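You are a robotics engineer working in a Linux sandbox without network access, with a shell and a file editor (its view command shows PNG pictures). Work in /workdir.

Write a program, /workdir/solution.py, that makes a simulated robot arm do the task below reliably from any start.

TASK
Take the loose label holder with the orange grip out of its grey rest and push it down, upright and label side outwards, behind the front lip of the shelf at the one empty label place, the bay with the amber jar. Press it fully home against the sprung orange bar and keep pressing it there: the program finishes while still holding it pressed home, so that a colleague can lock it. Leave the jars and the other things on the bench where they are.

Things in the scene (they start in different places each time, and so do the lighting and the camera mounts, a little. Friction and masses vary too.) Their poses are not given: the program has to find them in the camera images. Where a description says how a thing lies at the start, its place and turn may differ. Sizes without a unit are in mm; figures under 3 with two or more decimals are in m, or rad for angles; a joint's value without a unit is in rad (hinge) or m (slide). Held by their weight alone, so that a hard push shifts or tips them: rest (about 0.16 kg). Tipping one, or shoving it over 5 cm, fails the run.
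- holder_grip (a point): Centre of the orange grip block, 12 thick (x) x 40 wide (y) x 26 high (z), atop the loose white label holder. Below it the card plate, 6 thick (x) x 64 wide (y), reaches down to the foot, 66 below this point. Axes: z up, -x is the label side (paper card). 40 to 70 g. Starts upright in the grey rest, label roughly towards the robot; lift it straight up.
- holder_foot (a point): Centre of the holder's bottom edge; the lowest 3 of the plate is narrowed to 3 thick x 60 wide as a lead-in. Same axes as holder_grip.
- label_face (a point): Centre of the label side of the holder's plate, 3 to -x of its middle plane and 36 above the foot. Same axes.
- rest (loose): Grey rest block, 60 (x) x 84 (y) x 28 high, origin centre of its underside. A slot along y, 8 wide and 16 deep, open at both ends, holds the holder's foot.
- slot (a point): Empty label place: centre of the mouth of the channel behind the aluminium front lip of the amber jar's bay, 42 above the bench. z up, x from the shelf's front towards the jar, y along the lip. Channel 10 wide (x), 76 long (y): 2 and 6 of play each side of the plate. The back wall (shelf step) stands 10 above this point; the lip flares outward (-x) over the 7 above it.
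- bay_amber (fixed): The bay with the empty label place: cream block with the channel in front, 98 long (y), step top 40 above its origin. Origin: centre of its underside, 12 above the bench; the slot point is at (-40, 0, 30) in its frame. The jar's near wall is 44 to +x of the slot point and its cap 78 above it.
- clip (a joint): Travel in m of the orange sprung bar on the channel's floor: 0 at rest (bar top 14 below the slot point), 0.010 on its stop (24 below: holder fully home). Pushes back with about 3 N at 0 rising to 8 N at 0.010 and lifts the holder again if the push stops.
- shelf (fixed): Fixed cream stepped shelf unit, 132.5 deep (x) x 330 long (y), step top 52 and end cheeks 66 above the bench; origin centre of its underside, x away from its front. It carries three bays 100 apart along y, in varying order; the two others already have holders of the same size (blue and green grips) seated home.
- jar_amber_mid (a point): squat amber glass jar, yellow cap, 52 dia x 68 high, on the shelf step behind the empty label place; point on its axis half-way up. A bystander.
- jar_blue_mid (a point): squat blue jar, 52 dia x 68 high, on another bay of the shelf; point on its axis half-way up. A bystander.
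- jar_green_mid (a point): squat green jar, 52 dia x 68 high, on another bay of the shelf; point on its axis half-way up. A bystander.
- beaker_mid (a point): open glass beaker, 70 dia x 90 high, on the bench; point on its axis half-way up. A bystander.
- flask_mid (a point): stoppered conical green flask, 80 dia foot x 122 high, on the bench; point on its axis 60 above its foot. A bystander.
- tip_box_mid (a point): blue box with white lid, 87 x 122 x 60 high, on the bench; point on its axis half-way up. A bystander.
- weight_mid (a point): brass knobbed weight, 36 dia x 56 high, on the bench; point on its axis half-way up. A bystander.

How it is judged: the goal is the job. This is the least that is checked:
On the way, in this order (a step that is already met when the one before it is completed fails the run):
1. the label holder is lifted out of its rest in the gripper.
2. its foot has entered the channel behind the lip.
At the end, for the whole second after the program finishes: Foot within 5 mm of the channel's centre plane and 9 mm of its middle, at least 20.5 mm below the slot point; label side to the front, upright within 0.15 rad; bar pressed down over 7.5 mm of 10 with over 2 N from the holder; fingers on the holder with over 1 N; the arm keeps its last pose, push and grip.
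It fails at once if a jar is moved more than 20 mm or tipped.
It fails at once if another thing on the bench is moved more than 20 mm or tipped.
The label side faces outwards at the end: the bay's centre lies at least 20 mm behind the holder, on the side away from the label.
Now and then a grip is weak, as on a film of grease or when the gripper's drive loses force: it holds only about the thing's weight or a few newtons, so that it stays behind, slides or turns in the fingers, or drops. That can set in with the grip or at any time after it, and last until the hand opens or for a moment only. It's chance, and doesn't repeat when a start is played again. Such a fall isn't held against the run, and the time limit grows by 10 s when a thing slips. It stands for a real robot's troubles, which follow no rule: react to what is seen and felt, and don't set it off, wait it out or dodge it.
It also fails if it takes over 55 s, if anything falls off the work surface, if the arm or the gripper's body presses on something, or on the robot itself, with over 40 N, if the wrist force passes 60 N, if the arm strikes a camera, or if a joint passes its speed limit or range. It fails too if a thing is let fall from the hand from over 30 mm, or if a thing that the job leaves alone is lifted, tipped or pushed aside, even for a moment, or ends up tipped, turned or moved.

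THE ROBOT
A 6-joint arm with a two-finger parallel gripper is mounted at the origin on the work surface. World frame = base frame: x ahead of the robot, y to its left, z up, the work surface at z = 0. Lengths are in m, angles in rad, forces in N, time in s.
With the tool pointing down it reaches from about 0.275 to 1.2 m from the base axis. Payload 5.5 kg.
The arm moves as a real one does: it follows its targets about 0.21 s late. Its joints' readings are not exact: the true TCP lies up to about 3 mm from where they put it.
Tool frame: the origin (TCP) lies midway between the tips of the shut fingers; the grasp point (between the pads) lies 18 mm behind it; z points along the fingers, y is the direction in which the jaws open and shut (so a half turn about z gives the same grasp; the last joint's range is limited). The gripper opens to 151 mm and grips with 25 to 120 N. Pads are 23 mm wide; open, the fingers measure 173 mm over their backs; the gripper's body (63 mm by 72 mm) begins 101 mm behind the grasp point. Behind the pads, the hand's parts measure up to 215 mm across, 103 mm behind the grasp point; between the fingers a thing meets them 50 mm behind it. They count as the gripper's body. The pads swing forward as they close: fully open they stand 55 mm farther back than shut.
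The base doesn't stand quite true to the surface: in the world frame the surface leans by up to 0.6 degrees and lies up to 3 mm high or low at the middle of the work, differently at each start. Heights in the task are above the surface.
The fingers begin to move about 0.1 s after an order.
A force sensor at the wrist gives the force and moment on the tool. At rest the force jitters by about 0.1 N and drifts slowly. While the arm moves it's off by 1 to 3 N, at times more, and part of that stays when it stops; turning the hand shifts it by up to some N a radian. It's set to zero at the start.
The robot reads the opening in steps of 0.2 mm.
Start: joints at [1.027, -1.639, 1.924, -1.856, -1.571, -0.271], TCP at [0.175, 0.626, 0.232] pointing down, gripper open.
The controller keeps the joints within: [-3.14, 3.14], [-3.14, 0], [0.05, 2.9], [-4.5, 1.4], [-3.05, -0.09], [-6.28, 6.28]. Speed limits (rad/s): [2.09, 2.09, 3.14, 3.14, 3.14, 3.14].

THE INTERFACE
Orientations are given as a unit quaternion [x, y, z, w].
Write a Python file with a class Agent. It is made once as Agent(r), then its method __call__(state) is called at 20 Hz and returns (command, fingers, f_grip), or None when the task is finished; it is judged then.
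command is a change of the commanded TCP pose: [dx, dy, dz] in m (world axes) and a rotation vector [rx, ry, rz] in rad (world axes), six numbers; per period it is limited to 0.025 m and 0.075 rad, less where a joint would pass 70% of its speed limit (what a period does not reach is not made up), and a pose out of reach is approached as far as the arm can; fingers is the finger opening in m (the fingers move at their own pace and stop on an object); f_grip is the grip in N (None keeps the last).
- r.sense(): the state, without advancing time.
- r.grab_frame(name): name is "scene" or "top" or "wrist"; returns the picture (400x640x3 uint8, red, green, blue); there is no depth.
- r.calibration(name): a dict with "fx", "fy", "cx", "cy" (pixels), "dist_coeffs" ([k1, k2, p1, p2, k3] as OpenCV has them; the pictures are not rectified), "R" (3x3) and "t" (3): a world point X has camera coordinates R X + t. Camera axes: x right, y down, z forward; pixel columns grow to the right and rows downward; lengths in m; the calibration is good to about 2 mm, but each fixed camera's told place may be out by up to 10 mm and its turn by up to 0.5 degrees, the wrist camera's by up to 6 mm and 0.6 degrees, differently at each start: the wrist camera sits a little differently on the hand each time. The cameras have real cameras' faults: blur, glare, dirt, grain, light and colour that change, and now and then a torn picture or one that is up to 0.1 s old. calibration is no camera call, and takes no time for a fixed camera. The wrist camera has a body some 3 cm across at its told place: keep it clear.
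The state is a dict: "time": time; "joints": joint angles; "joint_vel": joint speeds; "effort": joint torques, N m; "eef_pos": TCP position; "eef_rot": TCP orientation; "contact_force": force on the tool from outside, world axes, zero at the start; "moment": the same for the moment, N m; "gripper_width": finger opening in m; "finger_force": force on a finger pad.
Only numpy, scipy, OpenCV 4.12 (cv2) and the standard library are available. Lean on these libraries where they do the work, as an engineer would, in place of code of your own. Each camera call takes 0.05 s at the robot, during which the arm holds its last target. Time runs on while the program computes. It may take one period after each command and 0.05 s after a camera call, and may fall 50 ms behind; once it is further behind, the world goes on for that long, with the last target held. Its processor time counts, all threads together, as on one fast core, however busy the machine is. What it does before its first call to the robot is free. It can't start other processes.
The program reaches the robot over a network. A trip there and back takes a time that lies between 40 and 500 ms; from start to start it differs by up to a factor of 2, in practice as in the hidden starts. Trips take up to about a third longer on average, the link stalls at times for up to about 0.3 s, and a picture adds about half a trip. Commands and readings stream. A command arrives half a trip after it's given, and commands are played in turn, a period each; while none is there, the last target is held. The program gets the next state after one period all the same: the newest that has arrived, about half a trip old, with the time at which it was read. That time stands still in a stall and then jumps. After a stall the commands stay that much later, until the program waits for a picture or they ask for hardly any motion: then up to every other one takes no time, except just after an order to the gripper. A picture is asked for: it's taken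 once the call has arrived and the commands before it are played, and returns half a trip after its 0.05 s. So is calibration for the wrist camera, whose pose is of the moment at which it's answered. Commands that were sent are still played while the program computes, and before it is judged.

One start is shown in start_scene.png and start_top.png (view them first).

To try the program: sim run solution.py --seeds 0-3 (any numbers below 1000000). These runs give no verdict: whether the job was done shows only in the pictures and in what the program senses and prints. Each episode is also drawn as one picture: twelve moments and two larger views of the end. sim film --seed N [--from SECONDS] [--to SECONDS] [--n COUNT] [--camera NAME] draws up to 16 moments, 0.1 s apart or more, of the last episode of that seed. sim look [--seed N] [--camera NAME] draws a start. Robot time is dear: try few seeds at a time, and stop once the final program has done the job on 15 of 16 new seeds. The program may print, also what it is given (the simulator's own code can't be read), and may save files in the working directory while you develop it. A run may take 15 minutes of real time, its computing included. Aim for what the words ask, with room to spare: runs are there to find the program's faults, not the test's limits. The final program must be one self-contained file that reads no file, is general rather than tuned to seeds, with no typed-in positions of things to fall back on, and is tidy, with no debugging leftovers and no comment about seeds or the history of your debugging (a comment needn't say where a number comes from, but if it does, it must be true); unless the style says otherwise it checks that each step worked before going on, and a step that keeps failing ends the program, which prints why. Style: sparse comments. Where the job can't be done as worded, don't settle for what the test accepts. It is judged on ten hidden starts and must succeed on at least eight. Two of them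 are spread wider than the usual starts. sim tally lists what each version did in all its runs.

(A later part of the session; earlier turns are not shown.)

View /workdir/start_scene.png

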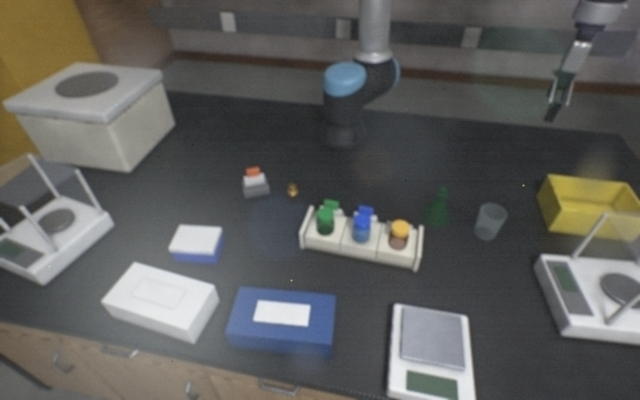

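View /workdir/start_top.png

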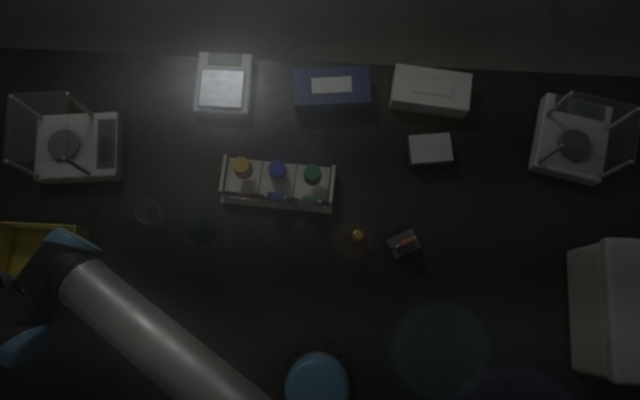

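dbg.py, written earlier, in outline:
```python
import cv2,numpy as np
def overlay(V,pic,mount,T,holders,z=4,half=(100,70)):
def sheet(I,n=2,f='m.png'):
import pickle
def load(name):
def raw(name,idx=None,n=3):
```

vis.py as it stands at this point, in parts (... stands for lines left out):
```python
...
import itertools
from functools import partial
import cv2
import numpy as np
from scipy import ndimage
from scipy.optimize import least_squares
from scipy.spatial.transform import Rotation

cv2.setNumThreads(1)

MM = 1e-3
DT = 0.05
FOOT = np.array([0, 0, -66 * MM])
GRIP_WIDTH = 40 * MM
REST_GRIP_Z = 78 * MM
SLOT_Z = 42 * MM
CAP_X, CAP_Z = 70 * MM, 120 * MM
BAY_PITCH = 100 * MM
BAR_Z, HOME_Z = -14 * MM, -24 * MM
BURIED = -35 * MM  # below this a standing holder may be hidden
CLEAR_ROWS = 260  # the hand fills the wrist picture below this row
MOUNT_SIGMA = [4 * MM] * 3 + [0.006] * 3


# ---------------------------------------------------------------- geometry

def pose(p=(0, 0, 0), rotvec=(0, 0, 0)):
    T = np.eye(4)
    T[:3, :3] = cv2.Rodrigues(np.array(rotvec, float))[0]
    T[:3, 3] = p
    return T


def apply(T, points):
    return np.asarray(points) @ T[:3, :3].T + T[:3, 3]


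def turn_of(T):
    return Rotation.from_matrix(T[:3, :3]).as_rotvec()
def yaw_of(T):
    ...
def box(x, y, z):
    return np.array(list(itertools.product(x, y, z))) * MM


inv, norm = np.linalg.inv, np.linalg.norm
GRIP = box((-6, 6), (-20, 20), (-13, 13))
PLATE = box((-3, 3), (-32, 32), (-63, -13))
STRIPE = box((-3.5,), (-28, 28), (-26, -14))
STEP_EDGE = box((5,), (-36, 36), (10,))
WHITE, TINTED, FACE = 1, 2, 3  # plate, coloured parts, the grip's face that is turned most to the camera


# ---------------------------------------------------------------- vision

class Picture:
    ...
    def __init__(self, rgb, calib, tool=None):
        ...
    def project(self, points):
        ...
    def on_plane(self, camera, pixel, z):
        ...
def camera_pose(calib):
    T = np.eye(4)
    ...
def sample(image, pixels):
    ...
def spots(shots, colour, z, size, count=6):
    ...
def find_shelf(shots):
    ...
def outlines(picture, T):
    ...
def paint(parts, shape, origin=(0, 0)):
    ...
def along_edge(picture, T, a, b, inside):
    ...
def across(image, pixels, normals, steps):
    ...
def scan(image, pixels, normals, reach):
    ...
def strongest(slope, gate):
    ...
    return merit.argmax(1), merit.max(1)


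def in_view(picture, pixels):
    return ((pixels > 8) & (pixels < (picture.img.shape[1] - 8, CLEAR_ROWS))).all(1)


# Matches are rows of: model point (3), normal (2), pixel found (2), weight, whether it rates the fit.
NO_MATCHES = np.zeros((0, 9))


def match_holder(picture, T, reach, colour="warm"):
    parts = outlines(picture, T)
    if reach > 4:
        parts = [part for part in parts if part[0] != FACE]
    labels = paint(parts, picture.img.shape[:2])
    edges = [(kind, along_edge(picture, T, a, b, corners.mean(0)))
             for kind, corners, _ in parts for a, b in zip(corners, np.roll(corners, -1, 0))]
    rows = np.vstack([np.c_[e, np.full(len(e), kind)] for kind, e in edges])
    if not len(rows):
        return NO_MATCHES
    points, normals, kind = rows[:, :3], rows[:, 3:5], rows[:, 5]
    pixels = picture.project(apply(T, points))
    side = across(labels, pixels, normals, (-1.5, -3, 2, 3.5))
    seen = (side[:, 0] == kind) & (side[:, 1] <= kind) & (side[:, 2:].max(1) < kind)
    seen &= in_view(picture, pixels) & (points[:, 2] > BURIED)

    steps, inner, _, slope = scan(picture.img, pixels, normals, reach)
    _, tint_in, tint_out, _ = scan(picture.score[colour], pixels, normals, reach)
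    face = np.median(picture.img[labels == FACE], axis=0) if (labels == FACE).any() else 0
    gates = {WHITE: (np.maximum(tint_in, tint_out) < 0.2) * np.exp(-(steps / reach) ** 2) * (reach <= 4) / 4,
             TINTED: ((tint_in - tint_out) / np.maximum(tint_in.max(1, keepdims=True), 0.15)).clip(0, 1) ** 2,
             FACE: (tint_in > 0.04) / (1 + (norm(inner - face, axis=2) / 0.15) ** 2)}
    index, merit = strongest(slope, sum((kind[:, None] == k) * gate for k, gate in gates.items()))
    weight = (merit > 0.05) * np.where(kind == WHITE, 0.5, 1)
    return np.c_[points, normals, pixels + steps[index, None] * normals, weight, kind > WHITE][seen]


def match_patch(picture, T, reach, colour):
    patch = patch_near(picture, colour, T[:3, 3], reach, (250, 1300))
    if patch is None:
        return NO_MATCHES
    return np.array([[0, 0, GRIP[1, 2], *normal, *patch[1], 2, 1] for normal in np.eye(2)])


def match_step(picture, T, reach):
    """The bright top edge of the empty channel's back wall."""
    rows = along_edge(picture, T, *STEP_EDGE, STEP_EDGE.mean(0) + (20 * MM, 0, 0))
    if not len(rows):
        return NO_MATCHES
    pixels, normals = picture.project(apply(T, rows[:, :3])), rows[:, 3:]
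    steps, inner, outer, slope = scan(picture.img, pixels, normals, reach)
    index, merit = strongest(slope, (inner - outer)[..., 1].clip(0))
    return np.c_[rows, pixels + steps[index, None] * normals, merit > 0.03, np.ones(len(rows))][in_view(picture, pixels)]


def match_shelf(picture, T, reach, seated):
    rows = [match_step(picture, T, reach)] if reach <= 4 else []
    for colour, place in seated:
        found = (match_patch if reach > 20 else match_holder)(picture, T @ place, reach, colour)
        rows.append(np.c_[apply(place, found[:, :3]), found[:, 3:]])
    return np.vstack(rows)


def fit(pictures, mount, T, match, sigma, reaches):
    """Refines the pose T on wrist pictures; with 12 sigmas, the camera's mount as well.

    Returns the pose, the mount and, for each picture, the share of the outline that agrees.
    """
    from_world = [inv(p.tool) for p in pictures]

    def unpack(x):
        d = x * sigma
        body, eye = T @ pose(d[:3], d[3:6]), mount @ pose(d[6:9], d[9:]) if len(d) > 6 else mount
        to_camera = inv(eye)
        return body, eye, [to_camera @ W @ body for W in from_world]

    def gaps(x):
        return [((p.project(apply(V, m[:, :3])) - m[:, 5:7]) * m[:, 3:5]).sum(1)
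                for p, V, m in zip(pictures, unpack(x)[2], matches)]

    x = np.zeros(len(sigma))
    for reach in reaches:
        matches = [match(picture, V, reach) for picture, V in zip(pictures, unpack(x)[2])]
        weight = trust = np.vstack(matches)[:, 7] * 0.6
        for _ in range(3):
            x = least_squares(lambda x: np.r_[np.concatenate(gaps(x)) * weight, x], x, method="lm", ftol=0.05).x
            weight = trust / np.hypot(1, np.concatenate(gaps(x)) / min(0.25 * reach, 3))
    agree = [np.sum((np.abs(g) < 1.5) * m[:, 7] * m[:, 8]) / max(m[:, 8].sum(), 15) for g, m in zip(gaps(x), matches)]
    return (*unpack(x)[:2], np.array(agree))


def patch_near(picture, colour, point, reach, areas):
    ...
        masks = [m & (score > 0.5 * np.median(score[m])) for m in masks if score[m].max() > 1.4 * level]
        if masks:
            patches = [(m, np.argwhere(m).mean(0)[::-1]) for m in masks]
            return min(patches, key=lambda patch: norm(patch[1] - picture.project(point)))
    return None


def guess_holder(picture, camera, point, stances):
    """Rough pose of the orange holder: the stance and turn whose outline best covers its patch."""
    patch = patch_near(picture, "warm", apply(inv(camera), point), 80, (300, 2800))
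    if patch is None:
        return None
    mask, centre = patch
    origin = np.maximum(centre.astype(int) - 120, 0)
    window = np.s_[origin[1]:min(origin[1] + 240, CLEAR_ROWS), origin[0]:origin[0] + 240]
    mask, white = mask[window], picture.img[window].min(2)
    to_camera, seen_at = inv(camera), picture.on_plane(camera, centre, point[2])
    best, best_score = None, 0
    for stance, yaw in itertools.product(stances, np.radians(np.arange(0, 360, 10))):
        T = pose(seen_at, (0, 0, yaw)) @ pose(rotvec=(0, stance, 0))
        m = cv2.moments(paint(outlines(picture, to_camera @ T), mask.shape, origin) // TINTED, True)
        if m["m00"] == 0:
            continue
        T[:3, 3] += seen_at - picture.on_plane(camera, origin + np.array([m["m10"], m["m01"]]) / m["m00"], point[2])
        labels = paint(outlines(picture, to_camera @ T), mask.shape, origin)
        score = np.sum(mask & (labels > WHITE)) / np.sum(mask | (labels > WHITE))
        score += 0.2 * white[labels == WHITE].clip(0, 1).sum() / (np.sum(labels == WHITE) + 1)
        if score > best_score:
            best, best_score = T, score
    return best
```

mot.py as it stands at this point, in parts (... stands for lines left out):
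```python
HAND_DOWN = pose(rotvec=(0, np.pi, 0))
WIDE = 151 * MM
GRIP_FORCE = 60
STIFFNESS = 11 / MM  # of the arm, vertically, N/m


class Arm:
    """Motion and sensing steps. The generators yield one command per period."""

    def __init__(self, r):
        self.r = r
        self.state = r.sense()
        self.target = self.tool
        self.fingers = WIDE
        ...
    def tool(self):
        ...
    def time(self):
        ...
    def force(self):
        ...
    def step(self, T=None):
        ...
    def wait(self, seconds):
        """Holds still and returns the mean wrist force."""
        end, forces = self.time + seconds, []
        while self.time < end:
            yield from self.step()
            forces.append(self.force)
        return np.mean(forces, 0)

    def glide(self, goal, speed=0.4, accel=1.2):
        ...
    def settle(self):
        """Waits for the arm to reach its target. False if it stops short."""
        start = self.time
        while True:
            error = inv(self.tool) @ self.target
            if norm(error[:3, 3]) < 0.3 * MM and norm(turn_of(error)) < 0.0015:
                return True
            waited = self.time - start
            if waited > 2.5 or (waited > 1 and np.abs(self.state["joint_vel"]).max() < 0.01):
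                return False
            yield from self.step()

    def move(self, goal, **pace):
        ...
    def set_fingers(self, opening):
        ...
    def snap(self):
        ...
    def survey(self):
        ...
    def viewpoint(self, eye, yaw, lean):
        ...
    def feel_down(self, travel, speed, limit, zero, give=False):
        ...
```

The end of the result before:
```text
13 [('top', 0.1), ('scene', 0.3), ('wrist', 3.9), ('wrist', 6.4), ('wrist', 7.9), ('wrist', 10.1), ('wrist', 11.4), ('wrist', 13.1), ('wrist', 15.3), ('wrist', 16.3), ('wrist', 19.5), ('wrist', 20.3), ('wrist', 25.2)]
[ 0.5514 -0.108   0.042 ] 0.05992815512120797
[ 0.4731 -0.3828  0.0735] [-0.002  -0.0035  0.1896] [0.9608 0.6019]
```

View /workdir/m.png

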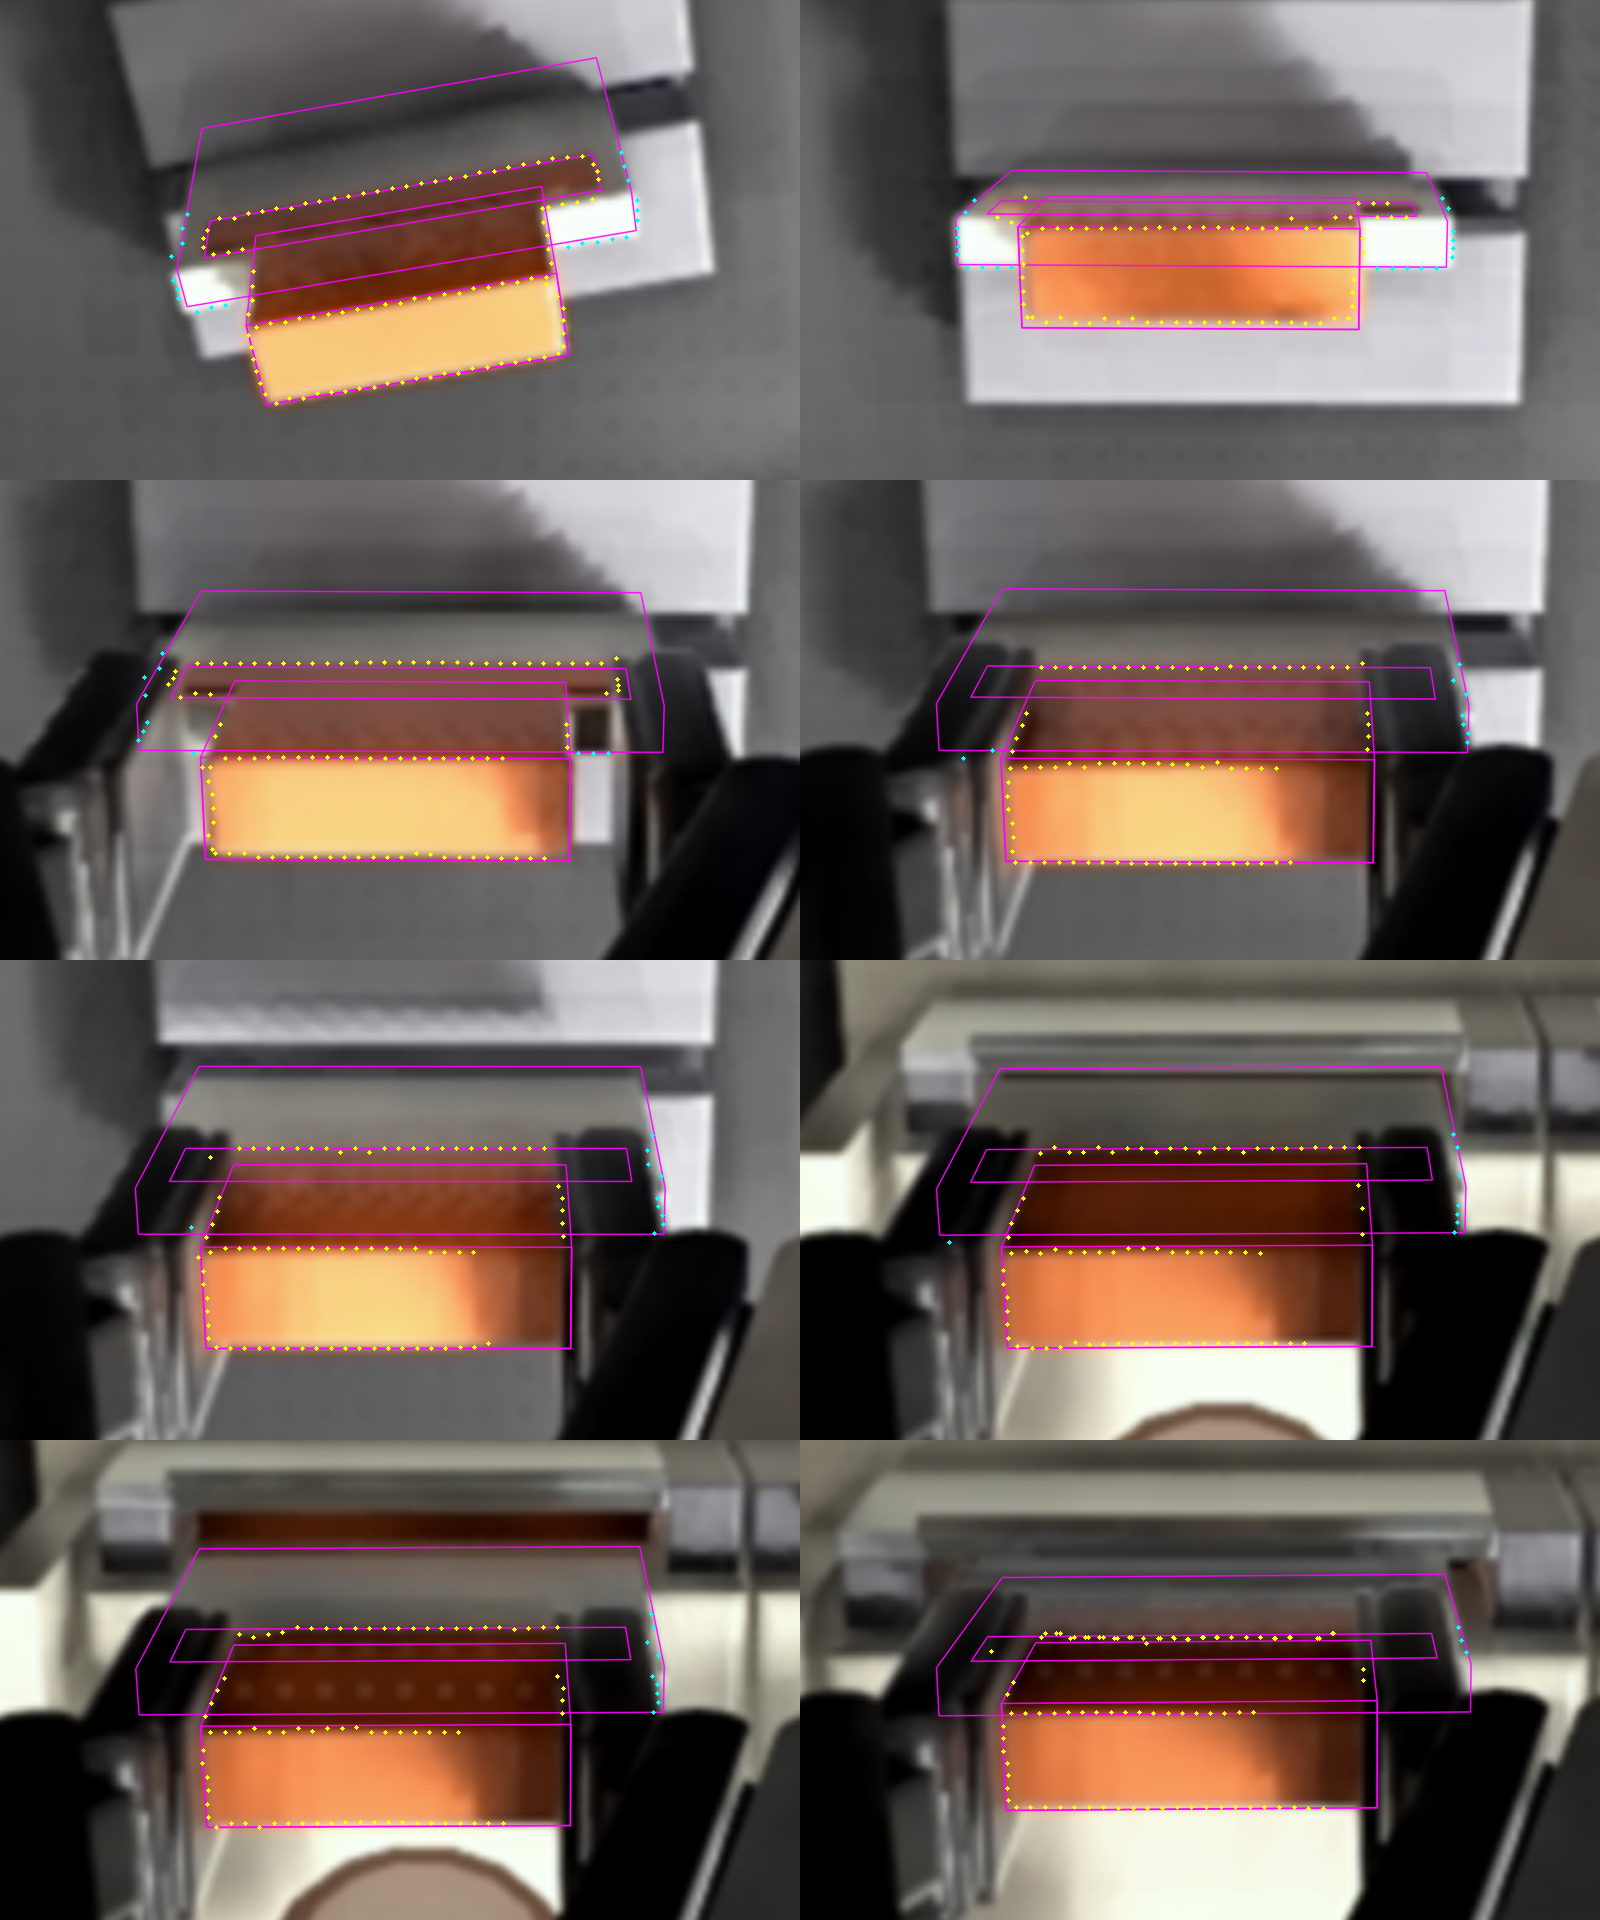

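```bash
cd /workdir; python3 - <<'E'
s=open('vis.py').read()
s=s.replace("d = x * sigma","d = x[:-1] * sigma").replace("* m[:, 3:5]).sum(1)\n","* m[:, 3:5]).sum(1) + EDGE_SIGMA * x[-1] * m[:, 8]\n").replace("x = np.zeros(len(sigma))","x = np.zeros(len(sigma) + 1)")
s=s.replace("MOUNT_SIGMA =","EDGE_SIGMA = 0.7  # pixels by which blur and bloom may shrink or swell an outline\nMOUNT_SIGMA =",1)
s=s.replace("box((-3.5,), (-28, 28), (-26, -14))","box((-3.7,), (-28, 28), (-26, -14))")
s=s.replace('def match_holder(picture, T, reach, colour="warm"):','def match_holder(picture, T, reach, colour="warm", held=False):')
s=s.replace("(points[:, 2] > BURIED)\n","(points[:, 2] > BURIED)\n    if held:\n        seen &= np.abs(points[:, 1]) < 18 * MM\n")
s=s.replace("merit > 0.03, np.ones(len(rows))","merit > 0.03, np.zeros(len(rows))").replace("*patch[1], 2, 1]","*patch[1], 2, 0]")
s=s.replace("whether it rates the fit","whether it is on a coloured outline")
open('vis.py','w').write(s)
E
cat > t4.py <<'E'
import vis as V
from vis import *
from dbg import *
np.set_printoptions(precision=4,suppress=True,linewidth=150)
for n in 'ab':
  P,m0=pics(V,'d/run_'+n);S,seated=find_shelf(P[:2])
  for V.EDGE_SIGMA in (1e-3,.7):
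    S1,m,q=fit(P[2:5],m0,S,partial(match_shelf,seated=seated),[.02,.02,.003,.007,.007,.1]+MOUNT_SIGMA,(50,6,4,2.5))
    print(n,S1[:3,3],turn_of(S1),m[:3,3]-m0[:3,3],turn_of(inv(m0)@m),q)
    g=spots(P[:2],'orange',.078,.025)[0][1]
    H=guess_holder(P[5],P[5].tool@m,g,[0])
    for z in (-25,-26,-27,-28):
        V.STRIPE=box((-3.7,), (-28, 28), (z, -14))
        H1,_,q=fit(P[5:7],m,H,match_holder,[.01,.01,.004,.02,.05,.2],(8,4,2.5));print('   ',z,H1[:3,3],turn_of(H1),q)
    V.STRIPE=STRIPE
E
python3 t4.py
```

```text
a [0.5293 0.1104 0.0411] [ 0.0016  0.0033 -0.2073] [ 0.0037 -0.0021 -0.0031] [ 0.0023 -0.0015 -0.0068] [0.9873 0.9044 0.9209]
    -25 [ 0.3694 -0.3938  0.074 ] [-0.0033  0.0228  0.2078] [0.9238 0.885 ]
    -26 [ 0.3693 -0.3938  0.0745] [-0.004   0.0148  0.2069] [0.9238 0.8938]
    -27 [ 0.3693 -0.3937  0.0749] [-0.0046  0.005   0.2046] [0.9519 0.8407]
    -28 [ 0.3695 -0.3938  0.0748] [-0.0041 -0.0061  0.2063] [0.9806 0.6991]
a [0.5295 0.1111 0.0427] [ 0.0016  0.003  -0.2071] [ 0.0036 -0.0018 -0.0031] [ 0.0023 -0.002  -0.0065] [0.9875 0.9412 0.9712]
    -25 [ 0.3692 -0.3936  0.0743] [-0.0034  0.025   0.2061] [0.9143 0.885 ]
    -26 [ 0.3692 -0.3936  0.0747] [-0.0045  0.0173  0.206 ] [0.9238 0.885 ]
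    -27 [ 0.3692 -0.3936  0.0751] [-0.0046  0.0081  0.2032] [0.9238 0.9292]
    -28 [ 0.3691 -0.3937  0.0754] [-0.0043  0.0017  0.2014] [0.9515 0.9292]
b [ 0.5479 -0.1013  0.04  ] [-0.0018 -0.0028  0.0399] [ 0.0001 -0.001   0.0006] [ 0.0017  0.0014 -0.0037] [0.9483 0.8209 0.7911]
    -25 [ 0.4727 -0.3828  0.074 ] [-0.0024  0.0026  0.191 ] [0.951  0.4825]
    -26 [ 0.4728 -0.3827  0.074 ] [-0.0024 -0.0084  0.1899] [0.9515 0.4912]
    -27 [ 0.4728 -0.3827  0.0743] [-0.0019 -0.0199  0.1903] [0.9612 0.5263]
    -28 [ 0.4735 -0.3827  0.0731] [ 0.0032 -0.0346  0.1969] [0.9806 0.5   ]
b [ 0.548  -0.1016  0.0421] [-0.0031 -0.003   0.0377] [-0.0002 -0.0015  0.    ] [ 0.0019  0.0028 -0.0013] [0.9833 0.8593 0.8696]
    -25 [ 0.4726 -0.3829  0.0749] [-0.0007  0.0119  0.1932] [0.9515 0.6   ]
    -26 [ 0.4727 -0.3829  0.075 ] [ 0.0012 -0.0007  0.1911] [0.9412 0.5278]
    -27 [ 0.4728 -0.3828  0.0751] [ 0.0015 -0.0093  0.1901] [0.9515 0.4912]
    -28 [ 0.4729 -0.3828  0.075 ] [ 0.003  -0.019   0.1918] [0.9417 0.5478]
```

```bash
cd /workdir; python3 - <<'E'
s=open('vis.py').read()
s=s.replace("d = x[:-1] * sigma","d = x * sigma").replace(" + EDGE_SIGMA * x[-1] * m[:, 8]\n","\n").replace("len(sigma) + 1","len(sigma)")
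s=s.replace("EDGE_SIGMA = 0.7  # pixels by which blur and bloom may shrink or swell an outline\n","")
s=s.replace("(-26, -14)","(-26.5, -14)")
s=s.replace("GRIP_WIDTH = 40 * MM\nREST_GRIP_Z = 78 * MM\n","REST_GRIP_Z, LYING_GRIP_Z = 78 * MM, 6 * MM\n")
s=s.replace('''def box(x''','''def wrap(angle):
    return (angle + np.pi) % (2 * np.pi) - np.pi


def box(x''')
s=s.replace('''def apply(''','''def raised(T, height):
    return pose((0, 0, height)) @ T


def leaning(point, yaw, lean=0):
    return pose(point, (0, 0, yaw)) @ pose(rotvec=(0, lean, 0))


def apply(''')
s=s.replace("pose(seen_at, (0, 0, yaw)) @ pose(rotvec=(0, stance, 0))","leaning(seen_at, yaw, stance)")
s=s.replace("point, stances):","point, stances, yaws):").replace("np.radians(np.arange(0, 360, 10))","yaws")
s=s.replace("def fit(pictures, mount, T, match, sigma, reaches):","def fit(pictures, mount, T, match, sigma, reaches=(8, 4, 2.5), pivot=(0, 0, 0)):")
s=s.replace('''        body, eye = T @ pose(d[:3], d[3:6]), mount @ pose(d[6:9], d[9:]) if len(d) > 6 else mount
''','''        body = at_pivot @ pose(d[:3], d[3:6]) @ from_pivot
        eye = mount @ pose(d[6:9], d[9:]) if len(d) > 6 else mount
''').replace('''for p in pictures]

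''','''for p in pictures]
    at_pivot, from_pivot = T @ pose(pivot), inv(pose(pivot))

''')
open('vis.py','w').write(s)
E
cat > mot.py <<'E'


# ---------------------------------------------------------------- motion

# The hand points down at a holder, jaws across the grip's width, camera on the label side.
HAND_DOWN = pose(rotvec=(0, np.pi, 0))
WIDE, AJAR, NEAR = 151 * MM, 70 * MM, 50 * MM
SWING = 3 * MM  # the fingertips advance this far as they close from NEAR onto the grip
GRIP_FORCE = 60
STIFFNESS = 17 / MM  # of the arm, vertically
HAND_LENGTH, MIN_RADIUS = 0.40, 0.30
TRAVEL_Z = 0.185  # a hanging holder clears the things on the bench


class Failure(Exception):
    pass


class Arm:
    """Motion and sensing steps. The generators yield one command per period."""

    def __init__(self, r):
        self.r = r
        self.wrist = r.calibration("wrist")
        self.state = r.sense()
        self.mount = inv(self.tool) @ camera_pose(self.wrist)
        self.target = self.tool
        self.fingers = WIDE

    @property
    def tool(self):
        return pose(self.state["eef_pos"], Rotation.from_quat(self.state["eef_rot"]).as_rotvec())

    @property
    def time(self):
        return self.state["time"]

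    @property
    def force(self):
        return np.asarray(self.state["contact_force"])

    def step(self, T=None):
        T = self.target if T is None else T
        command = np.r_[T[:3, 3] - self.target[:3, 3], turn_of(T @ inv(self.target))]
        self.target = T
        yield command, self.fingers, GRIP_FORCE

    def wait(self, seconds):
        """Holds still and returns the mean wrist force."""
        end, forces = self.time + seconds, []
        while self.time < end:
            yield from self.step()
            forces.append(self.force)
        return np.mean(forces, 0)

    def glide(self, goal, speed=0.45, accel=1.4):
        """Straight, smooth move that twists the hand the way the last joint's range allows."""
        start = self.target
        shift = goal[:3, 3] - start[:3, 3]
        swing = Rotation.align_vectors(goal[:3, 2], start[:3, 2])[0].as_rotvec()
        twist = turn_of(inv(pose(rotvec=swing) @ start) @ goal)[2]
        lag = turn_of(inv(self.tool) @ start)[2]
        pan = np.arctan2(goal[1, 3], goal[0, 3]) - np.arctan2(start[1, 3], start[0, 3])
        last_joint = self.state["joints"][5] + lag + twist + pan
        if abs(last_joint) > 5.4:
            twist -= 2 * np.pi * np.sign(last_joint) * (abs(twist) > 0.6)
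        turn = abs(twist) + 1.6 * norm(swing)
        seconds = max(1.5 * norm(shift) / speed, np.sqrt(6 * norm(shift) / accel), 1.05 * turn, np.sqrt(turn))
        for u in np.linspace(0, 1, int(seconds / DT) + 2)[1:]:
            u = u * u * (3 - 2 * u)
            T = pose(rotvec=u * swing) @ start @ pose(rotvec=(0, 0, u * twist))
            T[:3, 3] = start[:3, 3] + u * shift
            yield from self.step(T)

    def settle(self):
        """Waits for the arm to reach its target. False if it stops short."""
        start = self.time
        while True:
            error = inv(self.tool) @ self.target
            miss = max(norm(error[:3, 3]), 0.2 * norm(turn_of(error)))
            waited = self.time - start
            if miss < 0.3 * MM or waited > 2.5 or (waited > 1 and np.abs(self.state["joint_vel"]).max() < 0.01):
                return miss < 1.5 * MM
            yield from self.step()

    def move(self, goal):
        for _ in range(3):
            yield from self.glide(goal)
            if (yield from self.settle()):
                return
            self.target = self.tool
        raise Failure("the arm cannot reach its target")

    def rise(self, z):
        if self.target[2, 3] < z:
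            yield from self.glide(raised(self.target, z - self.target[2, 3]))

    def feel_down(self, travel, speed, limit, zero, keep=-8):
        """Lowers the hand, yielding sideways, until the force passes the limit; then aims at the force keep."""
        floor, deadline = self.target[2, 3] - travel, self.time + travel / speed + 3
        while self.time < deadline:
            force, z = self.force - zero, self.tool[2, 3]
            if force[2] > limit:
                yield from self.step(raised(self.target, z - keep / STIFFNESS - self.target[2, 3]))
                return True
            if z < floor + 0.5 * MM + max(force[2], 0) / STIFFNESS:
                break
            # The target stays close to the last reading, so that a stalled link cannot build up force.
            z = max(self.target[2, 3] - speed * DT, floor, z - 0.36 * speed - limit / STIFFNESS)
            aside = 0.03 * MM * (force[:2] - force[:2].clip(-1.5, 1.5)).clip(-5, 5)
            yield from self.step(pose((*aside, z - self.target[2, 3])) @ self.target)
        return False

    def set_fingers(self, opening):
        self.fingers = opening
        yield from self.wait(0.35)
        for _ in range(12):
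            before = self.state["gripper_width"]
            yield from self.wait(0.09)
            width = self.state["gripper_width"]
            if abs(width - opening) < MM or (abs(width - before) < 0.3 * MM and self.state["finger_force"] > 0.2 > opening * 100):
                return

    def snap(self):
        rgb = self.r.grab_frame("wrist")
        self.state = self.r.sense()
        return Picture(rgb, self.wrist, self.tool)

    def survey(self):
        calibs = {name: self.r.calibration(name) for name in ("top", "scene")}
        return [(Picture(self.r.grab_frame(name), c), camera_pose(c)) for name, c in calibs.items()]

    def look_from(self, eye, yaw, lean):
        yield from self.move(leaning(eye, yaw, lean) @ HAND_DOWN @ pose(-self.mount[:3, 3]))
        return self.snap()
E
python3 - <<'E'
s=open('/workdir/mot.py').read()
s=s.replace('''            if abs(width - opening) < MM or (abs(width - before) < 0.3 * MM and self.state["finger_force"] > 0.2 > opening * 100):
''','''            stopped = abs(width - before) < 0.3 * MM and self.state["finger_force"] > 0.2
            if abs(width - opening) < MM or (width > opening and stopped):
''')
open('/workdir/mot.py','w').write(s)
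E
cat > task.py <<'E'


# ---------------------------------------------------------------- the job

GOOD_FIT = 0.5
HOVER_Z = 16 * MM
PRESS_FORCE = 14
LYING = np.radians(86)  # lean of a holder that lies on the bench
SCOOP = np.radians(45)  # lean of the hand that takes it up
STANDING_SIGMA = [10 * MM, 10 * MM, 4 * MM, 0.01, 0.01, 0.2]
LYING_SIGMA = [4 * MM, 10 * MM, 10 * MM, 0.2, 0.03, 0.03]
SEATED_SIGMA = [2 * MM, 6 * MM, 2 * MM, 0.01, 0.1, 0.04]
HELD_SIGMA = [0.7 * MM, 0.1 * MM, 6 * MM, 0.005, 0.1, 0.01]


class Lost(Exception):
    """The holder is no longer between the fingers."""


class Agent(Arm):
    def __init__(self, r):
        super().__init__(r)
        self.slot = None  # pose of the empty slot
        self.middle = None  # pose of the middle bay's slot
        self.rest = None  # pose of the holder standing in its rest
        self.held = None  # pose of the holder in the hand
        self.clutter = []
        self.steps = self.run()

    def __call__(self, state):
        self.state = state
        try:
            return next(self.steps, None)
        except Failure as failure:
            print(f"giving up: {failure}")
            return None

    def run(self):
        shots = yield from self.locate_shelf()
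        holder = self.rest = yield from self.locate_holder(shots)
        for _ in range(4):
            try:
                if holder[2, 2] < 0.5:
                    holder = yield from self.stand_up(holder)
                if self.in_channel(holder):
                    zero = yield from self.grasp(holder)
                    yield from self.straighten()
                else:
                    yield from self.lift_out(holder)
                    yield from self.carry()
                    zero = yield from self.insert()
                yield from self.press(zero)
                return
            except Lost:
                print("the holder slipped out of the fingers; looking for it")
                holder = yield from self.find_again()
        raise Failure("the holder keeps slipping out of the fingers")

    # -------- seeing

    def locate_shelf(self):
        """Finds the slot and, from the same wrist views, how the camera sits on the hand."""
        for _ in range(3):
            shots = self.survey()
            found = find_shelf(shots)
            if found is None:
                continue
            rough, seated = found
            to_middle = pose((0, sum(place[1, 3] for _, place in seated) / 3, 0))
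            pictures = []
            for y, z, turn, lean in ((0.04, 0.44, -1.5, 0), (0.03, 0.31, -0.4, 0.35), (-0.04, 0.30, 0, 0)):
                eye = apply(rough @ to_middle, (0, y, z))
                pictures.append((yield from self.look_from(eye, yaw_of(rough) + turn, lean)))
            sigma = [20 * MM, 20 * MM, 3 * MM, 0.007, 0.007, 0.1] + MOUNT_SIGMA
            slot, mount, agree = fit(pictures, self.mount, rough, partial(match_shelf, seated=seated), sigma,
                                     (50, 6, 4, 2.5))
            if agree.min() > GOOD_FIT:
                self.slot, self.middle, self.mount = slot, slot @ to_middle, mount
                return shots
        raise Failure("cannot find the shelf's empty label place")

    def locate_holder(self, shots):
        tried = []
        for _ in range(4):
            points = [p for _, p in spots(shots, "orange", REST_GRIP_Z, 25 * MM, 12)
                      if self.shelf_distance(p) > 20 * MM and MIN_RADIUS < norm(p[:2]) < 0.9
                      and sum(norm(p - q) < 30 * MM for q in tried) < 2]
            if points:
                tried.append(points[0])
                away = np.arctan2(points[0][1], points[0][0]) / 3
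                yaws = away + np.radians(np.arange(-85, 90, 10))
                holder = yield from self.inspect(points[0], 0.3 * (len(tried) - 1), [0], yaws, STANDING_SIGMA)
                if holder is not None:
                    return leaning(holder[:3, 3], yaw_of(holder))
                yield from self.rise(TRAVEL_Z)
            shots = self.survey()
        raise Failure("cannot find the holder with the orange grip")

    def inspect(self, point, yaw, stances, yaws, sigma):
        """Pose of a loose holder near the point, from two wrist views; None if they do not show one."""
        standing = point[2] > 50 * MM
        lean = -0.3 if standing and norm(point[:2] - (0.11, 0)) > MIN_RADIUS + 0.02 else 0
        eye = apply(leaning((*point[:2], 0), yaw), (-0.12, 0, 0.31) if standing else (-0.06, 0, 0.32))
        self.fingers = WIDE
        first = yield from self.look_from(eye, yaw, lean)
        holder = guess_holder(first, first.tool @ self.mount, point, stances, yaws)
        if holder is None:
            return None
        holder, _, agree = fit([first], self.mount, holder, match_holder, sigma)
        if agree[0] < GOOD_FIT:
            return None
        if standing:
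            self.fingers = AJAR
            yield from self.move(leaning(apply(holder, (0.02, 0, 0.025)), yaw_of(holder)) @ HAND_DOWN)
        else:
            yield from self.move(self.target @ pose((-0.06, 0.04, 0)))
        for _ in range(2):
            refined, _, agree = fit([first, self.snap()], self.mount, holder, match_holder, sigma)
            if agree.mean() > GOOD_FIT and agree.min() > GOOD_FIT / 2:
                return refined
        return None

    def best_fit(self, picture, guesses, match, sigma, **options):
        fits = [fit([picture], self.mount, guess, match, sigma, **options) for guess in guesses]
        holder, _, agree = max(fits, key=lambda f: f[2][0])
        return holder if agree[0] > GOOD_FIT else None

    def check_hand(self):
        """Looks at the holder in the fingers. If it has moved, notes its new pose and returns True."""
        match = partial(match_holder, held=True)
        for last_look in (False, True):
            self.check_width()
            picture = self.snap()
            expected = picture.tool @ self.held
            holder = self.best_fit(picture, [expected], match, HELD_SIGMA, reaches=(2.5,))
            if holder is not None and not moved(expected, holder):
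                return False
            if last_look:
                guesses = [raised(expected, -slide * MM) @ pose(rotvec=(0, turn, 0))
                           for slide in (-8, 0, 8, 17) for turn in (0, -0.2, 0.2)]
                holder = self.best_fit(picture, guesses, match, HELD_SIGMA, reaches=(4, 2.5))
        if holder is None or not moved(expected, holder):
            return False
        self.held = inv(picture.tool) @ holder
        return True

    def check_width(self):
        if not 34 * MM < self.state["gripper_width"] < 44 * MM:
            raise Lost

    def find_seated(self, seat):
        """Pose of the holder if it stands, perhaps leaning, where seat is its upright pose."""
        self.fingers = AJAR
        yield from self.rise(seat[2, 3] + 25 * MM)
        yield from self.move(self.hand_on(raised(seat, 25 * MM)))
        guesses = [seat @ pose(FOOT, (0, lean, 0)) @ pose(-FOOT) for lean in (0, -0.09, 0.09, -0.2, 0.2, -0.3)]
        for _ in range(2):
            holder = self.best_fit(self.snap(), guesses, match_holder, SEATED_SIGMA, pivot=FOOT)
            if holder is not None:
                return holder
        return None

    def find_again(self):
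        yield from self.set_fingers(AJAR)
        for seat in (self.rest, self.on_bar(self.target @ self.held)):
            if norm(self.target[:2, 3] - seat[:2, 3]) < 30 * MM:
                holder = yield from self.find_seated(seat)
                if holder is not None:
                    return holder
        self.fingers = WIDE
        yield from self.rise(0.25)
        yield from self.settle()
        shots = self.survey()
        picture = self.snap()
        shots.append((picture, picture.tool @ self.mount))
        self.clutter = [p for colour in ("yellow", "green", "blue")
                        for score, p in spots(shots[:2], colour, 30 * MM, 40 * MM, 10) if score > 0.12]
        points = [p for _, p in spots(shots, "orange", LYING_GRIP_Z, 35 * MM, 10)
                  if self.shelf_distance(p) > 0 and MIN_RADIUS < norm(p[:2]) < 0.9]
        for point in points[:3]:
            holder = yield from self.inspect(point, yaw_of(self.target), (LYING, -LYING),
                                             np.radians(np.arange(0, 360, 10)), LYING_SIGMA)
            if holder is not None:
                self.clutter = [p for p in self.clutter if norm(p[:2] - holder[:2, 3]) > 35 * MM]
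                return holder
        yield from self.rise(TRAVEL_Z)
        yield from self.glide(self.hand_on(raised(self.rest, 0.08)))
        holder = yield from self.find_seated(self.rest)
        if holder is None:
            raise Failure("the holder is not in its rest, in the channel or flat on the bench")
        return holder

    # -------- where things are

    def shelf_distance(self, point):
        local = apply(inv(self.middle), point)[..., :2] - (40 * MM, 0)
        return norm((np.abs(local) - (67 * MM, 165 * MM)).clip(0), axis=-1)

    def clearance(self, points):
        gaps = [self.shelf_distance(points), norm(points[:, :2] - self.rest[:2, 3], axis=1) - 50 * MM]
        return np.min(gaps + [norm(points[:, :2] - p[:2], axis=1) - 35 * MM for p in self.clutter])

    def foot(self, holder):
        return apply(inv(self.slot) @ holder, FOOT)

    def in_channel(self, holder):
        x, y, z = self.foot(holder)
        return abs(x) < 8 * MM and abs(y) < 12 * MM and z < -5 * MM and holder[:3, 0] @ self.slot[:3, 0] > 0

    def on_bar(self, holder):
        """Pose of the holder standing on the bar, facing the way it does now."""
        backwards = holder[:3, 1] @ self.slot[:3, 1] < 0
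        return self.slot @ leaning((0, 0, BAR_Z) - FOOT, np.pi * backwards)

    def hand_on(self, holder):
        """The nearer of the two hand poses that point down along the holder."""
        return holder @ leaning((0, 0, 0), np.pi * (holder[:3, 1] @ self.target[:3, 1] < 0)) @ HAND_DOWN

    def over_slot(self, x, z, backwards=False):
        """Hand pose that holds the holder upright with its foot at x, z from the slot."""
        return self.slot @ leaning((x, 0, z) - FOOT, np.pi * backwards) @ inv(self.held)

    # -------- handling

    def close_on(self, holder):
        self.held = inv(self.target) @ holder
        self.held[1, 3] = 0
        for _ in range(3):
            yield from self.set_fingers(0)
            self.check_width()
            if self.state["finger_force"] > GRIP_FORCE / 2:
                return
            print("the grip feels weak; gripping again")
            yield from self.set_fingers(NEAR)
        raise Failure("the gripper gives no force")

    def grasp(self, holder):
        """Grips a standing holder with the fingertips on its plate's shoulders. Returns the force zero."""
        self.fingers = NEAR
        hand = self.hand_on(holder)
        yield from self.glide(hand @ pose((0, 0, -20 * MM)))
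        yield from self.move(hand @ pose((0, 0, 10 * MM)))
        zero = yield from self.wait(0.15)
        if not (yield from self.feel_down(15 * MM, 7 * MM, 2, zero)):
            self.held = inv(self.target) @ holder
            raise Lost
        yield from self.step(self.target @ pose((0, 0, 0.3 * MM - SWING)))
        yield from self.close_on(holder)
        return zero

    def lift_out(self, holder):
        """Grips the holder and sees that it follows the hand before its foot leaves the slot."""
        seat = leaning(apply(holder, FOOT) - FOOT, yaw_of(holder))
        for tries_left in (2, 1, 0):
            yield from self.grasp(holder)
            down = self.target
            yield from self.move(down @ pose((0, 0, -9 * MM)))
            if not self.check_hand() or not tries_left:
                return
            print("the holder moved in the fingers; gripping again")
            holder = None
            yield from self.set_fingers(AJAR)
            holder = yield from self.find_seated(seat)
            if holder is None:
                raise Lost

    def carry(self, backwards=False):
        yield from self.glide(pose(15 * MM * (self.target @ self.held)[:3, 2]) @ self.target)
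        yield from self.rise(TRAVEL_Z)
        self.check_width()
        front = self.over_slot(-40 * MM, 0, backwards)
        yield from self.glide(raised(front, TRAVEL_Z - front[2, 3]))
        self.check_width()

    def insert(self, backwards=False):
        """Lowers the foot until it rides on the sprung bar. Returns the force zero."""
        for offset in np.array([-0.5, -3, 2, -5.5, 4.5]) * MM:
            yield from self.move(self.over_slot(-10 * MM, HOVER_Z + 20 * MM, backwards))
            if self.check_hand():
                print("the holder moved in the fingers; allowing for it")
            yield from self.move(self.over_slot(offset, HOVER_Z, backwards))
            zero = yield from self.wait(0.15)
            if (yield from self.feel_down(HOVER_Z - BAR_Z + 25 * MM, 10 * MM, 2.5, zero, keep=0)):
                # The bar gives way under a force that the shelf and the lip do not.
                touched = self.tool[2, 3]
                yield from self.feel_down(4.5 * MM, 6 * MM, 10, zero)
                self.check_width()
                if touched - self.tool[2, 3] > 3 * MM and (yield from self.reach_bar(zero)):
                    return zero
            self.check_width()
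            print("the foot missed the channel; trying again")
            yield from self.rise(self.over_slot(0, HOVER_Z + 20 * MM, backwards)[2, 3])
        raise Failure("the holder's foot does not enter the channel")

    def reach_bar(self, zero):
        remaining = self.foot(self.tool @ self.held)[2] - BAR_Z
        if remaining > 2 * MM:
            yield from self.feel_down(remaining, 6 * MM, 10, zero)
            self.check_hand()
        return self.foot(self.tool @ self.held)[2] < BAR_Z / 2

    def straighten(self):
        x, y, z = self.foot(self.target @ self.held)
        yield from self.glide(pose(y * self.slot[:3, 1]) @ self.over_slot(0, z + MM))
        yield from self.wait(0.3)

    def press(self, zero):
        """Pushes the bar onto its stop and checks that the push and the grip last."""
        for _ in range(3):
            yield from self.feel_down(30 * MM, 4 * MM, 10.5, zero, keep=PRESS_FORCE)
            yield from self.wait(0.3)
            for _ in range(8):
                push = ((yield from self.wait(0.25)) - zero)[2]
                if abs(push - PRESS_FORCE) < 2:
                    break
                yield from self.step(raised(self.target, (push - PRESS_FORCE) / STIFFNESS))
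                yield from self.wait(0.35)
            self.check_width()
            depth = self.foot(self.tool @ self.held)[2]
            if push > PRESS_FORCE - 2 and depth < HOME_Z + 5 * MM and self.state["finger_force"] > GRIP_FORCE / 2:
                print(f"holding the holder pressed home with {push:.0f} N")
                return
            print("the holder is not held firmly home; gripping again")
            yield from self.glide(raised(self.target, 5 * MM))
            yield from self.set_fingers(45 * MM)
            yield from self.close_on(self.target @ self.held)
        raise Failure("the holder does not go fully home")

    # -------- a holder that has fallen flat

    def stand_up(self, holder):
        """Takes the holder up with a leaning hand and stands it in the channel, to be gripped anew."""
        heading = np.arctan2(holder[1, 2], holder[0, 2])
        if not self.can_scoop(holder[:3, 3], heading):
            holder, heading = yield from self.lay_clear(holder, heading)
        yield from self.grasp_lying(holder, heading, SCOOP)
        # The arm reaches the channel only with the hand leaning away from the base.
        backwards = holder[2, 0] < 0
        yield from self.rise(0.03)
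        yield from self.carry(backwards)
        yield from self.insert(backwards)
        yield from self.move(raised(self.target, 4 * MM))
        seat = self.on_bar(self.target @ self.held)
        yield from self.set_fingers(AJAR)
        holder = yield from self.find_seated(seat)
        if holder is None:
            raise Lost
        return holder

    def can_scoop(self, point, heading):
        frame = leaning(point, heading)
        wrist = apply(frame, (HAND_LENGTH * np.sin(SCOOP), 0, 0))
        room = np.vstack([box((-70, -35, 0), (-45, 0, 45), (0,)), box((40, 80, 120, 160), (-65, 0, 65), (0,))])
        return norm(wrist[:2]) > MIN_RADIUS + 0.08 and self.clearance(apply(frame, room)) > 0

    def lay_clear(self, holder, heading):
        """Moves a lying holder as little as it takes to make room for the leaning hand."""
        shifts, turns = np.arange(-0.16, 0.17, 0.04), np.radians(np.arange(-120, 121, 30))
        moves = sorted(itertools.product(shifts, shifts, turns), key=lambda m: norm(m * np.array([1, 1, 0.08])))
        for x, y, turn in moves:
            point = holder[:3, 3] + (x, y, 0)
            if norm(point[:2]) > MIN_RADIUS + 0.03 and self.can_scoop(point, heading + turn):
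                break
        else:
            raise Failure("there is no room to stand the fallen holder up")
        laid = leaning(point, turn) @ pose(-holder[:3, 3]) @ holder
        flip = np.pi * (abs(wrap(heading - yaw_of(self.target))) > np.pi / 2 + 1)
        yield from self.grasp_lying(holder, heading + flip, 0)
        height = 0.02 if x == y == 0 else 0.08
        yield from self.glide(raised(self.target, height))
        yield from self.glide(raised(laid @ inv(self.held), height))
        yield from self.move(raised(laid @ inv(self.held), 3 * MM))
        self.check_width()
        yield from self.feel_down(8 * MM, 7 * MM, 2, (yield from self.wait(0.1)))
        yield from self.set_fingers(NEAR)
        yield from self.rise(0.05)
        return laid, heading + turn

    def grasp_lying(self, holder, heading, lean):
        if self.clearance(apply(holder, box((0,), (-25, 25), (0,)))) < -10 * MM:
            raise Failure("the fallen holder lies too close to something else")
        # The pads' lowest edge comes down beside the grip, just past its middle.
        corner = np.array([-11.5 * MM * (lean > 0), 0, -7 * MM])
        point = apply(holder, (0, 0, 2 * MM)) - (0, 0, LYING_GRIP_Z)
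        hand = leaning(point, heading, lean) @ HAND_DOWN @ pose(-corner)
        self.fingers = NEAR
        yield from self.glide(raised(hand, max(self.target[2, 3] - hand[2, 3], 0.04)))
        yield from self.move(raised(hand, 9 * MM))
        if not (yield from self.feel_down(18 * MM, 7 * MM, 2.5, (yield from self.wait(0.15)))):
            raise Failure("cannot feel the bench beside the fallen holder")
        yield from self.step(raised(self.target, SWING * np.cos(lean) + 0.3 * MM))
        yield from self.close_on(holder)


def moved(before, after):
    change = inv(before) @ after
    return abs(change[2, 3]) > 3.5 * MM or abs(turn_of(change)[1]) > 0.045
E
sed -i '/^            holder = None$/d' task.py
cat > dev.py <<'E'

_Agent=Agent
def _wrap(name):
    f=getattr(_Agent,name)
    def g(s,*a,**k):
        r=yield from f(s,*a,**k)
        ex=''
        if isinstance(r,np.ndarray) and r.shape==(4,4): ex='%s %s'%(r[:3,3],turn_of(r))
        if name=='locate_shelf': ex='%s %s'%(s.slot[:3,3],turn_of(s.slot))
        if name in('insert','press','straighten'): ex='foot %s F %s'%((s.foot(s.tool@s.held)*1e3).round(1),(s.force-(r if name=='insert' else a[0] if a else 0)).round(1))
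        if name=='close_on': ex='%s w%.4f f%.1f'%((s.held[:3,3]*1e3).round(1),s.state['gripper_width'],s.state['finger_force'])
        print('%.1f'%s.time,name,ex); return r
    return g
_fit=fit
_q=[]
def fit(*a,**k):
    r=_fit(*a,**k); d=inv(a[2])@r[0]
    if len(a[0])>1 or a[4] is STANDING_SIGMA or a[4] is LYING_SIGMA or k.get('reaches')==(2.5,): print('    fit',r[2].round(2),(d[:3,3]*1e3).round(1),turn_of(d).round(3))
    else: _q.append('%.2f'%r[2][0])
    return r
class Agent(_Agent):
    def __init__(s,r): super().__init__(Rec(r)); s.lastf=0
    def best_fit(s,*a,**k):
        _q.clear(); r=super().best_fit(*a,**k)
        if _q: print('    multi',' '.join(_q), None if r is None else ((inv(s.tool)@r)[:3,3]*1e3).round(1), None if r is None else turn_of(r))
        return r
    def __call__(s,st):
        f=st['finger_force']>30
        if s.lastf and not f and s.fingers==0: print('%.2f FORCE DROP'%st['time'],st['finger_force'],st['gripper_width'],st['eef_pos'])
        s.lastf=f
        return super().__call__(st)
for _n in 'locate_shelf locate_holder close_on lift_out carry insert press find_again find_seated stand_up lay_clear straighten'.split(): setattr(Agent,_n,_wrap(_n))
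E
cat > build.sh <<'E'
cat vis.py mot.py task.py > solution.py; cat solution.py log.py dev.py > traced.py
E
sh build.sh; sim run traced.py --seeds 4-7
```

```text
seed 4: ran (17.92 s, 0.19 s of it while the program computed)
  peaks (forces smoothed over 0.04 s; joint_speed as a share of its limit): {'wrist_N': 1.89, 'joint_speed': 0.58}
  printed:
    LOG d/run_188753_9098
        fit [0.89 0.94 0.81] [4.7 8.4 2.1] [ 0.001  0.012 -0.049]
    7.1 locate_shelf [0.5776 0.2162 0.0441] [ 0.0015  0.012  -0.2105]
        fit [0.26] [2.5 2.4 0.9] [ 0.001 -0.    -0.01 ]
        fit [0.2] [ -1.8 -11.3   1.5] [0.    0.    0.092]
        fit [0.27] [-1.9 -1.7 -0.7] [-0.  -0.  -0.1]
        fit [0.23] [-2.1 -2.4 -0.5] [-0.    -0.    -0.071]
    giving up: cannot find the holder with the orange grip
seed 5: ran (29.42 s, 0.24 s of it while the program computed)
  peaks (forces smoothed over 0.04 s; joint_speed as a share of its limit): {'wrist_N': 17.98, 'joint_speed': 0.48}
  printed:
    LOG d/run_188753_6068
        fit [0.95 1.   0.61] [ 1.2  4.1 -1.1] [ 0.    -0.001  0.008]
    7.8 locate_shelf [0.613  0.1331 0.0409] [ 0.0001 -0.0008 -0.1143]
        fit [0.94] [ 1.9  0.3 -3.4] [-0.001  0.    -0.018]
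        fit [0.92 0.93] [-0.   0.1 -0.1] [-0.002  0.003 -0.006]
    11.4 locate_holder [ 0.417  -0.3751  0.0745] [ 0.      0.     -0.0079]
    14.7 close_on [  0.    0.  -13.9] w0.0376 f61.0
        fit [0.92] [ 0.2  0.  -1.4] [ 0.    -0.002 -0.   ]
    15.6 lift_out 
    18.4 carry 
        fit [0.91] [ 0.2  0.  -1.4] [ 0.    -0.005 -0.   ]
    24.9 insert foot [ -0.3   0.  -17.2] F [-1.1 -0.   4.8]
    holding the holder pressed home with 13 N
    28.1 press foot [  0.5   0.1 -23.2] F [-1.6  0.2 12.8]
seed 6: ran (28.74 s, 0.2 s of it while the program computed)
  peaks (forces smoothed over 0.04 s; joint_speed as a share of its limit): {'wrist_N': 23.09, 'joint_speed': 0.58}
  printed:
    LOG d/run_188753_3197
        fit [0.96 0.93 0.81] [-2.3  0.1  1.6] [-0.     0.007  0.019]
    7.7 locate_shelf [0.4714 0.1244 0.0436] [-0.0001  0.0069 -0.0623]
        fit [0.98] [-3.4  0.9  1.6] [ 0.001  0.002 -0.087]
        fit [0.98 0.95] [-1.   0.1  1.8] [-0.001 -0.    -0.   ]
    11.3 locate_holder [ 0.3378 -0.3484  0.0815] [ 0.     0.    -0.098]
    14.6 close_on [ -0.   0. -14.] w0.0376 f61.0
        fit [0.96] [ 0.1 -0.  -1.6] [-0.    -0.005  0.   ]
    15.6 lift_out 
    18.2 carry 
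        fit [0.79] [ 0.2  0.  -1.7] [-0.    -0.001  0.001]
    24.9 insert foot [  0.    0.  -17.3] F [-0.6  0.   4.6]
    holding the holder pressed home with 15 N
    27.4 press foot [  0.6   0.  -23.5] F [-3.2  0.3 14.4]
seed 7: ran (28.07 s, 0.24 s of it while the program computed)
  peaks (forces smoothed over 0.04 s; joint_speed as a share of its limit): {'wrist_N': 17.61, 'joint_speed': 0.49}
  printed:
    LOG d/run_188753_6352
        fit [0.89 0.83 0.85] [2.5 1.1 1.4] [0.004 0.002 0.   ]
    7.4 locate_shelf [ 0.5268 -0.0246  0.0434] [ 0.0044  0.0017 -0.139 ]
        fit [0.91] [ 1.9  0.5 -4. ] [ 0.001  0.002 -0.033]
        fit [0.89 0.93] [-1.7 -0.2  3.1] [-0.    -0.004 -0.001]
    11.3 locate_holder [ 0.4104 -0.3847  0.0771] [ 0.      0.     -0.3723]
    14.9 close_on [  0.    0.  -14.4] w0.0376 f61.0
        fit [0.59] [-0.1  0.  -2.1] [-0.    -0.005  0.   ]
    15.7 lift_out 
    17.9 carry 
        fit [0.62] [-0.1  0.  -2.1] [-0.    -0.005  0.   ]
    24.5 insert foot [ -0.2  -0.2 -18.1] F [-1.   0.5  4.8]
    holding the holder pressed home with 15 N
    26.7 press foot [  0.3  -0.2 -24. ] F [-3.2  2.2 14.5]
seed 4 drawn, picture: /workdir/pics/film_9_4.png
seed 5 drawn, picture: /workdir/pics/film_9_5.png
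seed 6 drawn, picture: /workdir/pics/film_9_6.png
seed 7 drawn, picture: /workdir/pics/film_9_7.png
4 run
```

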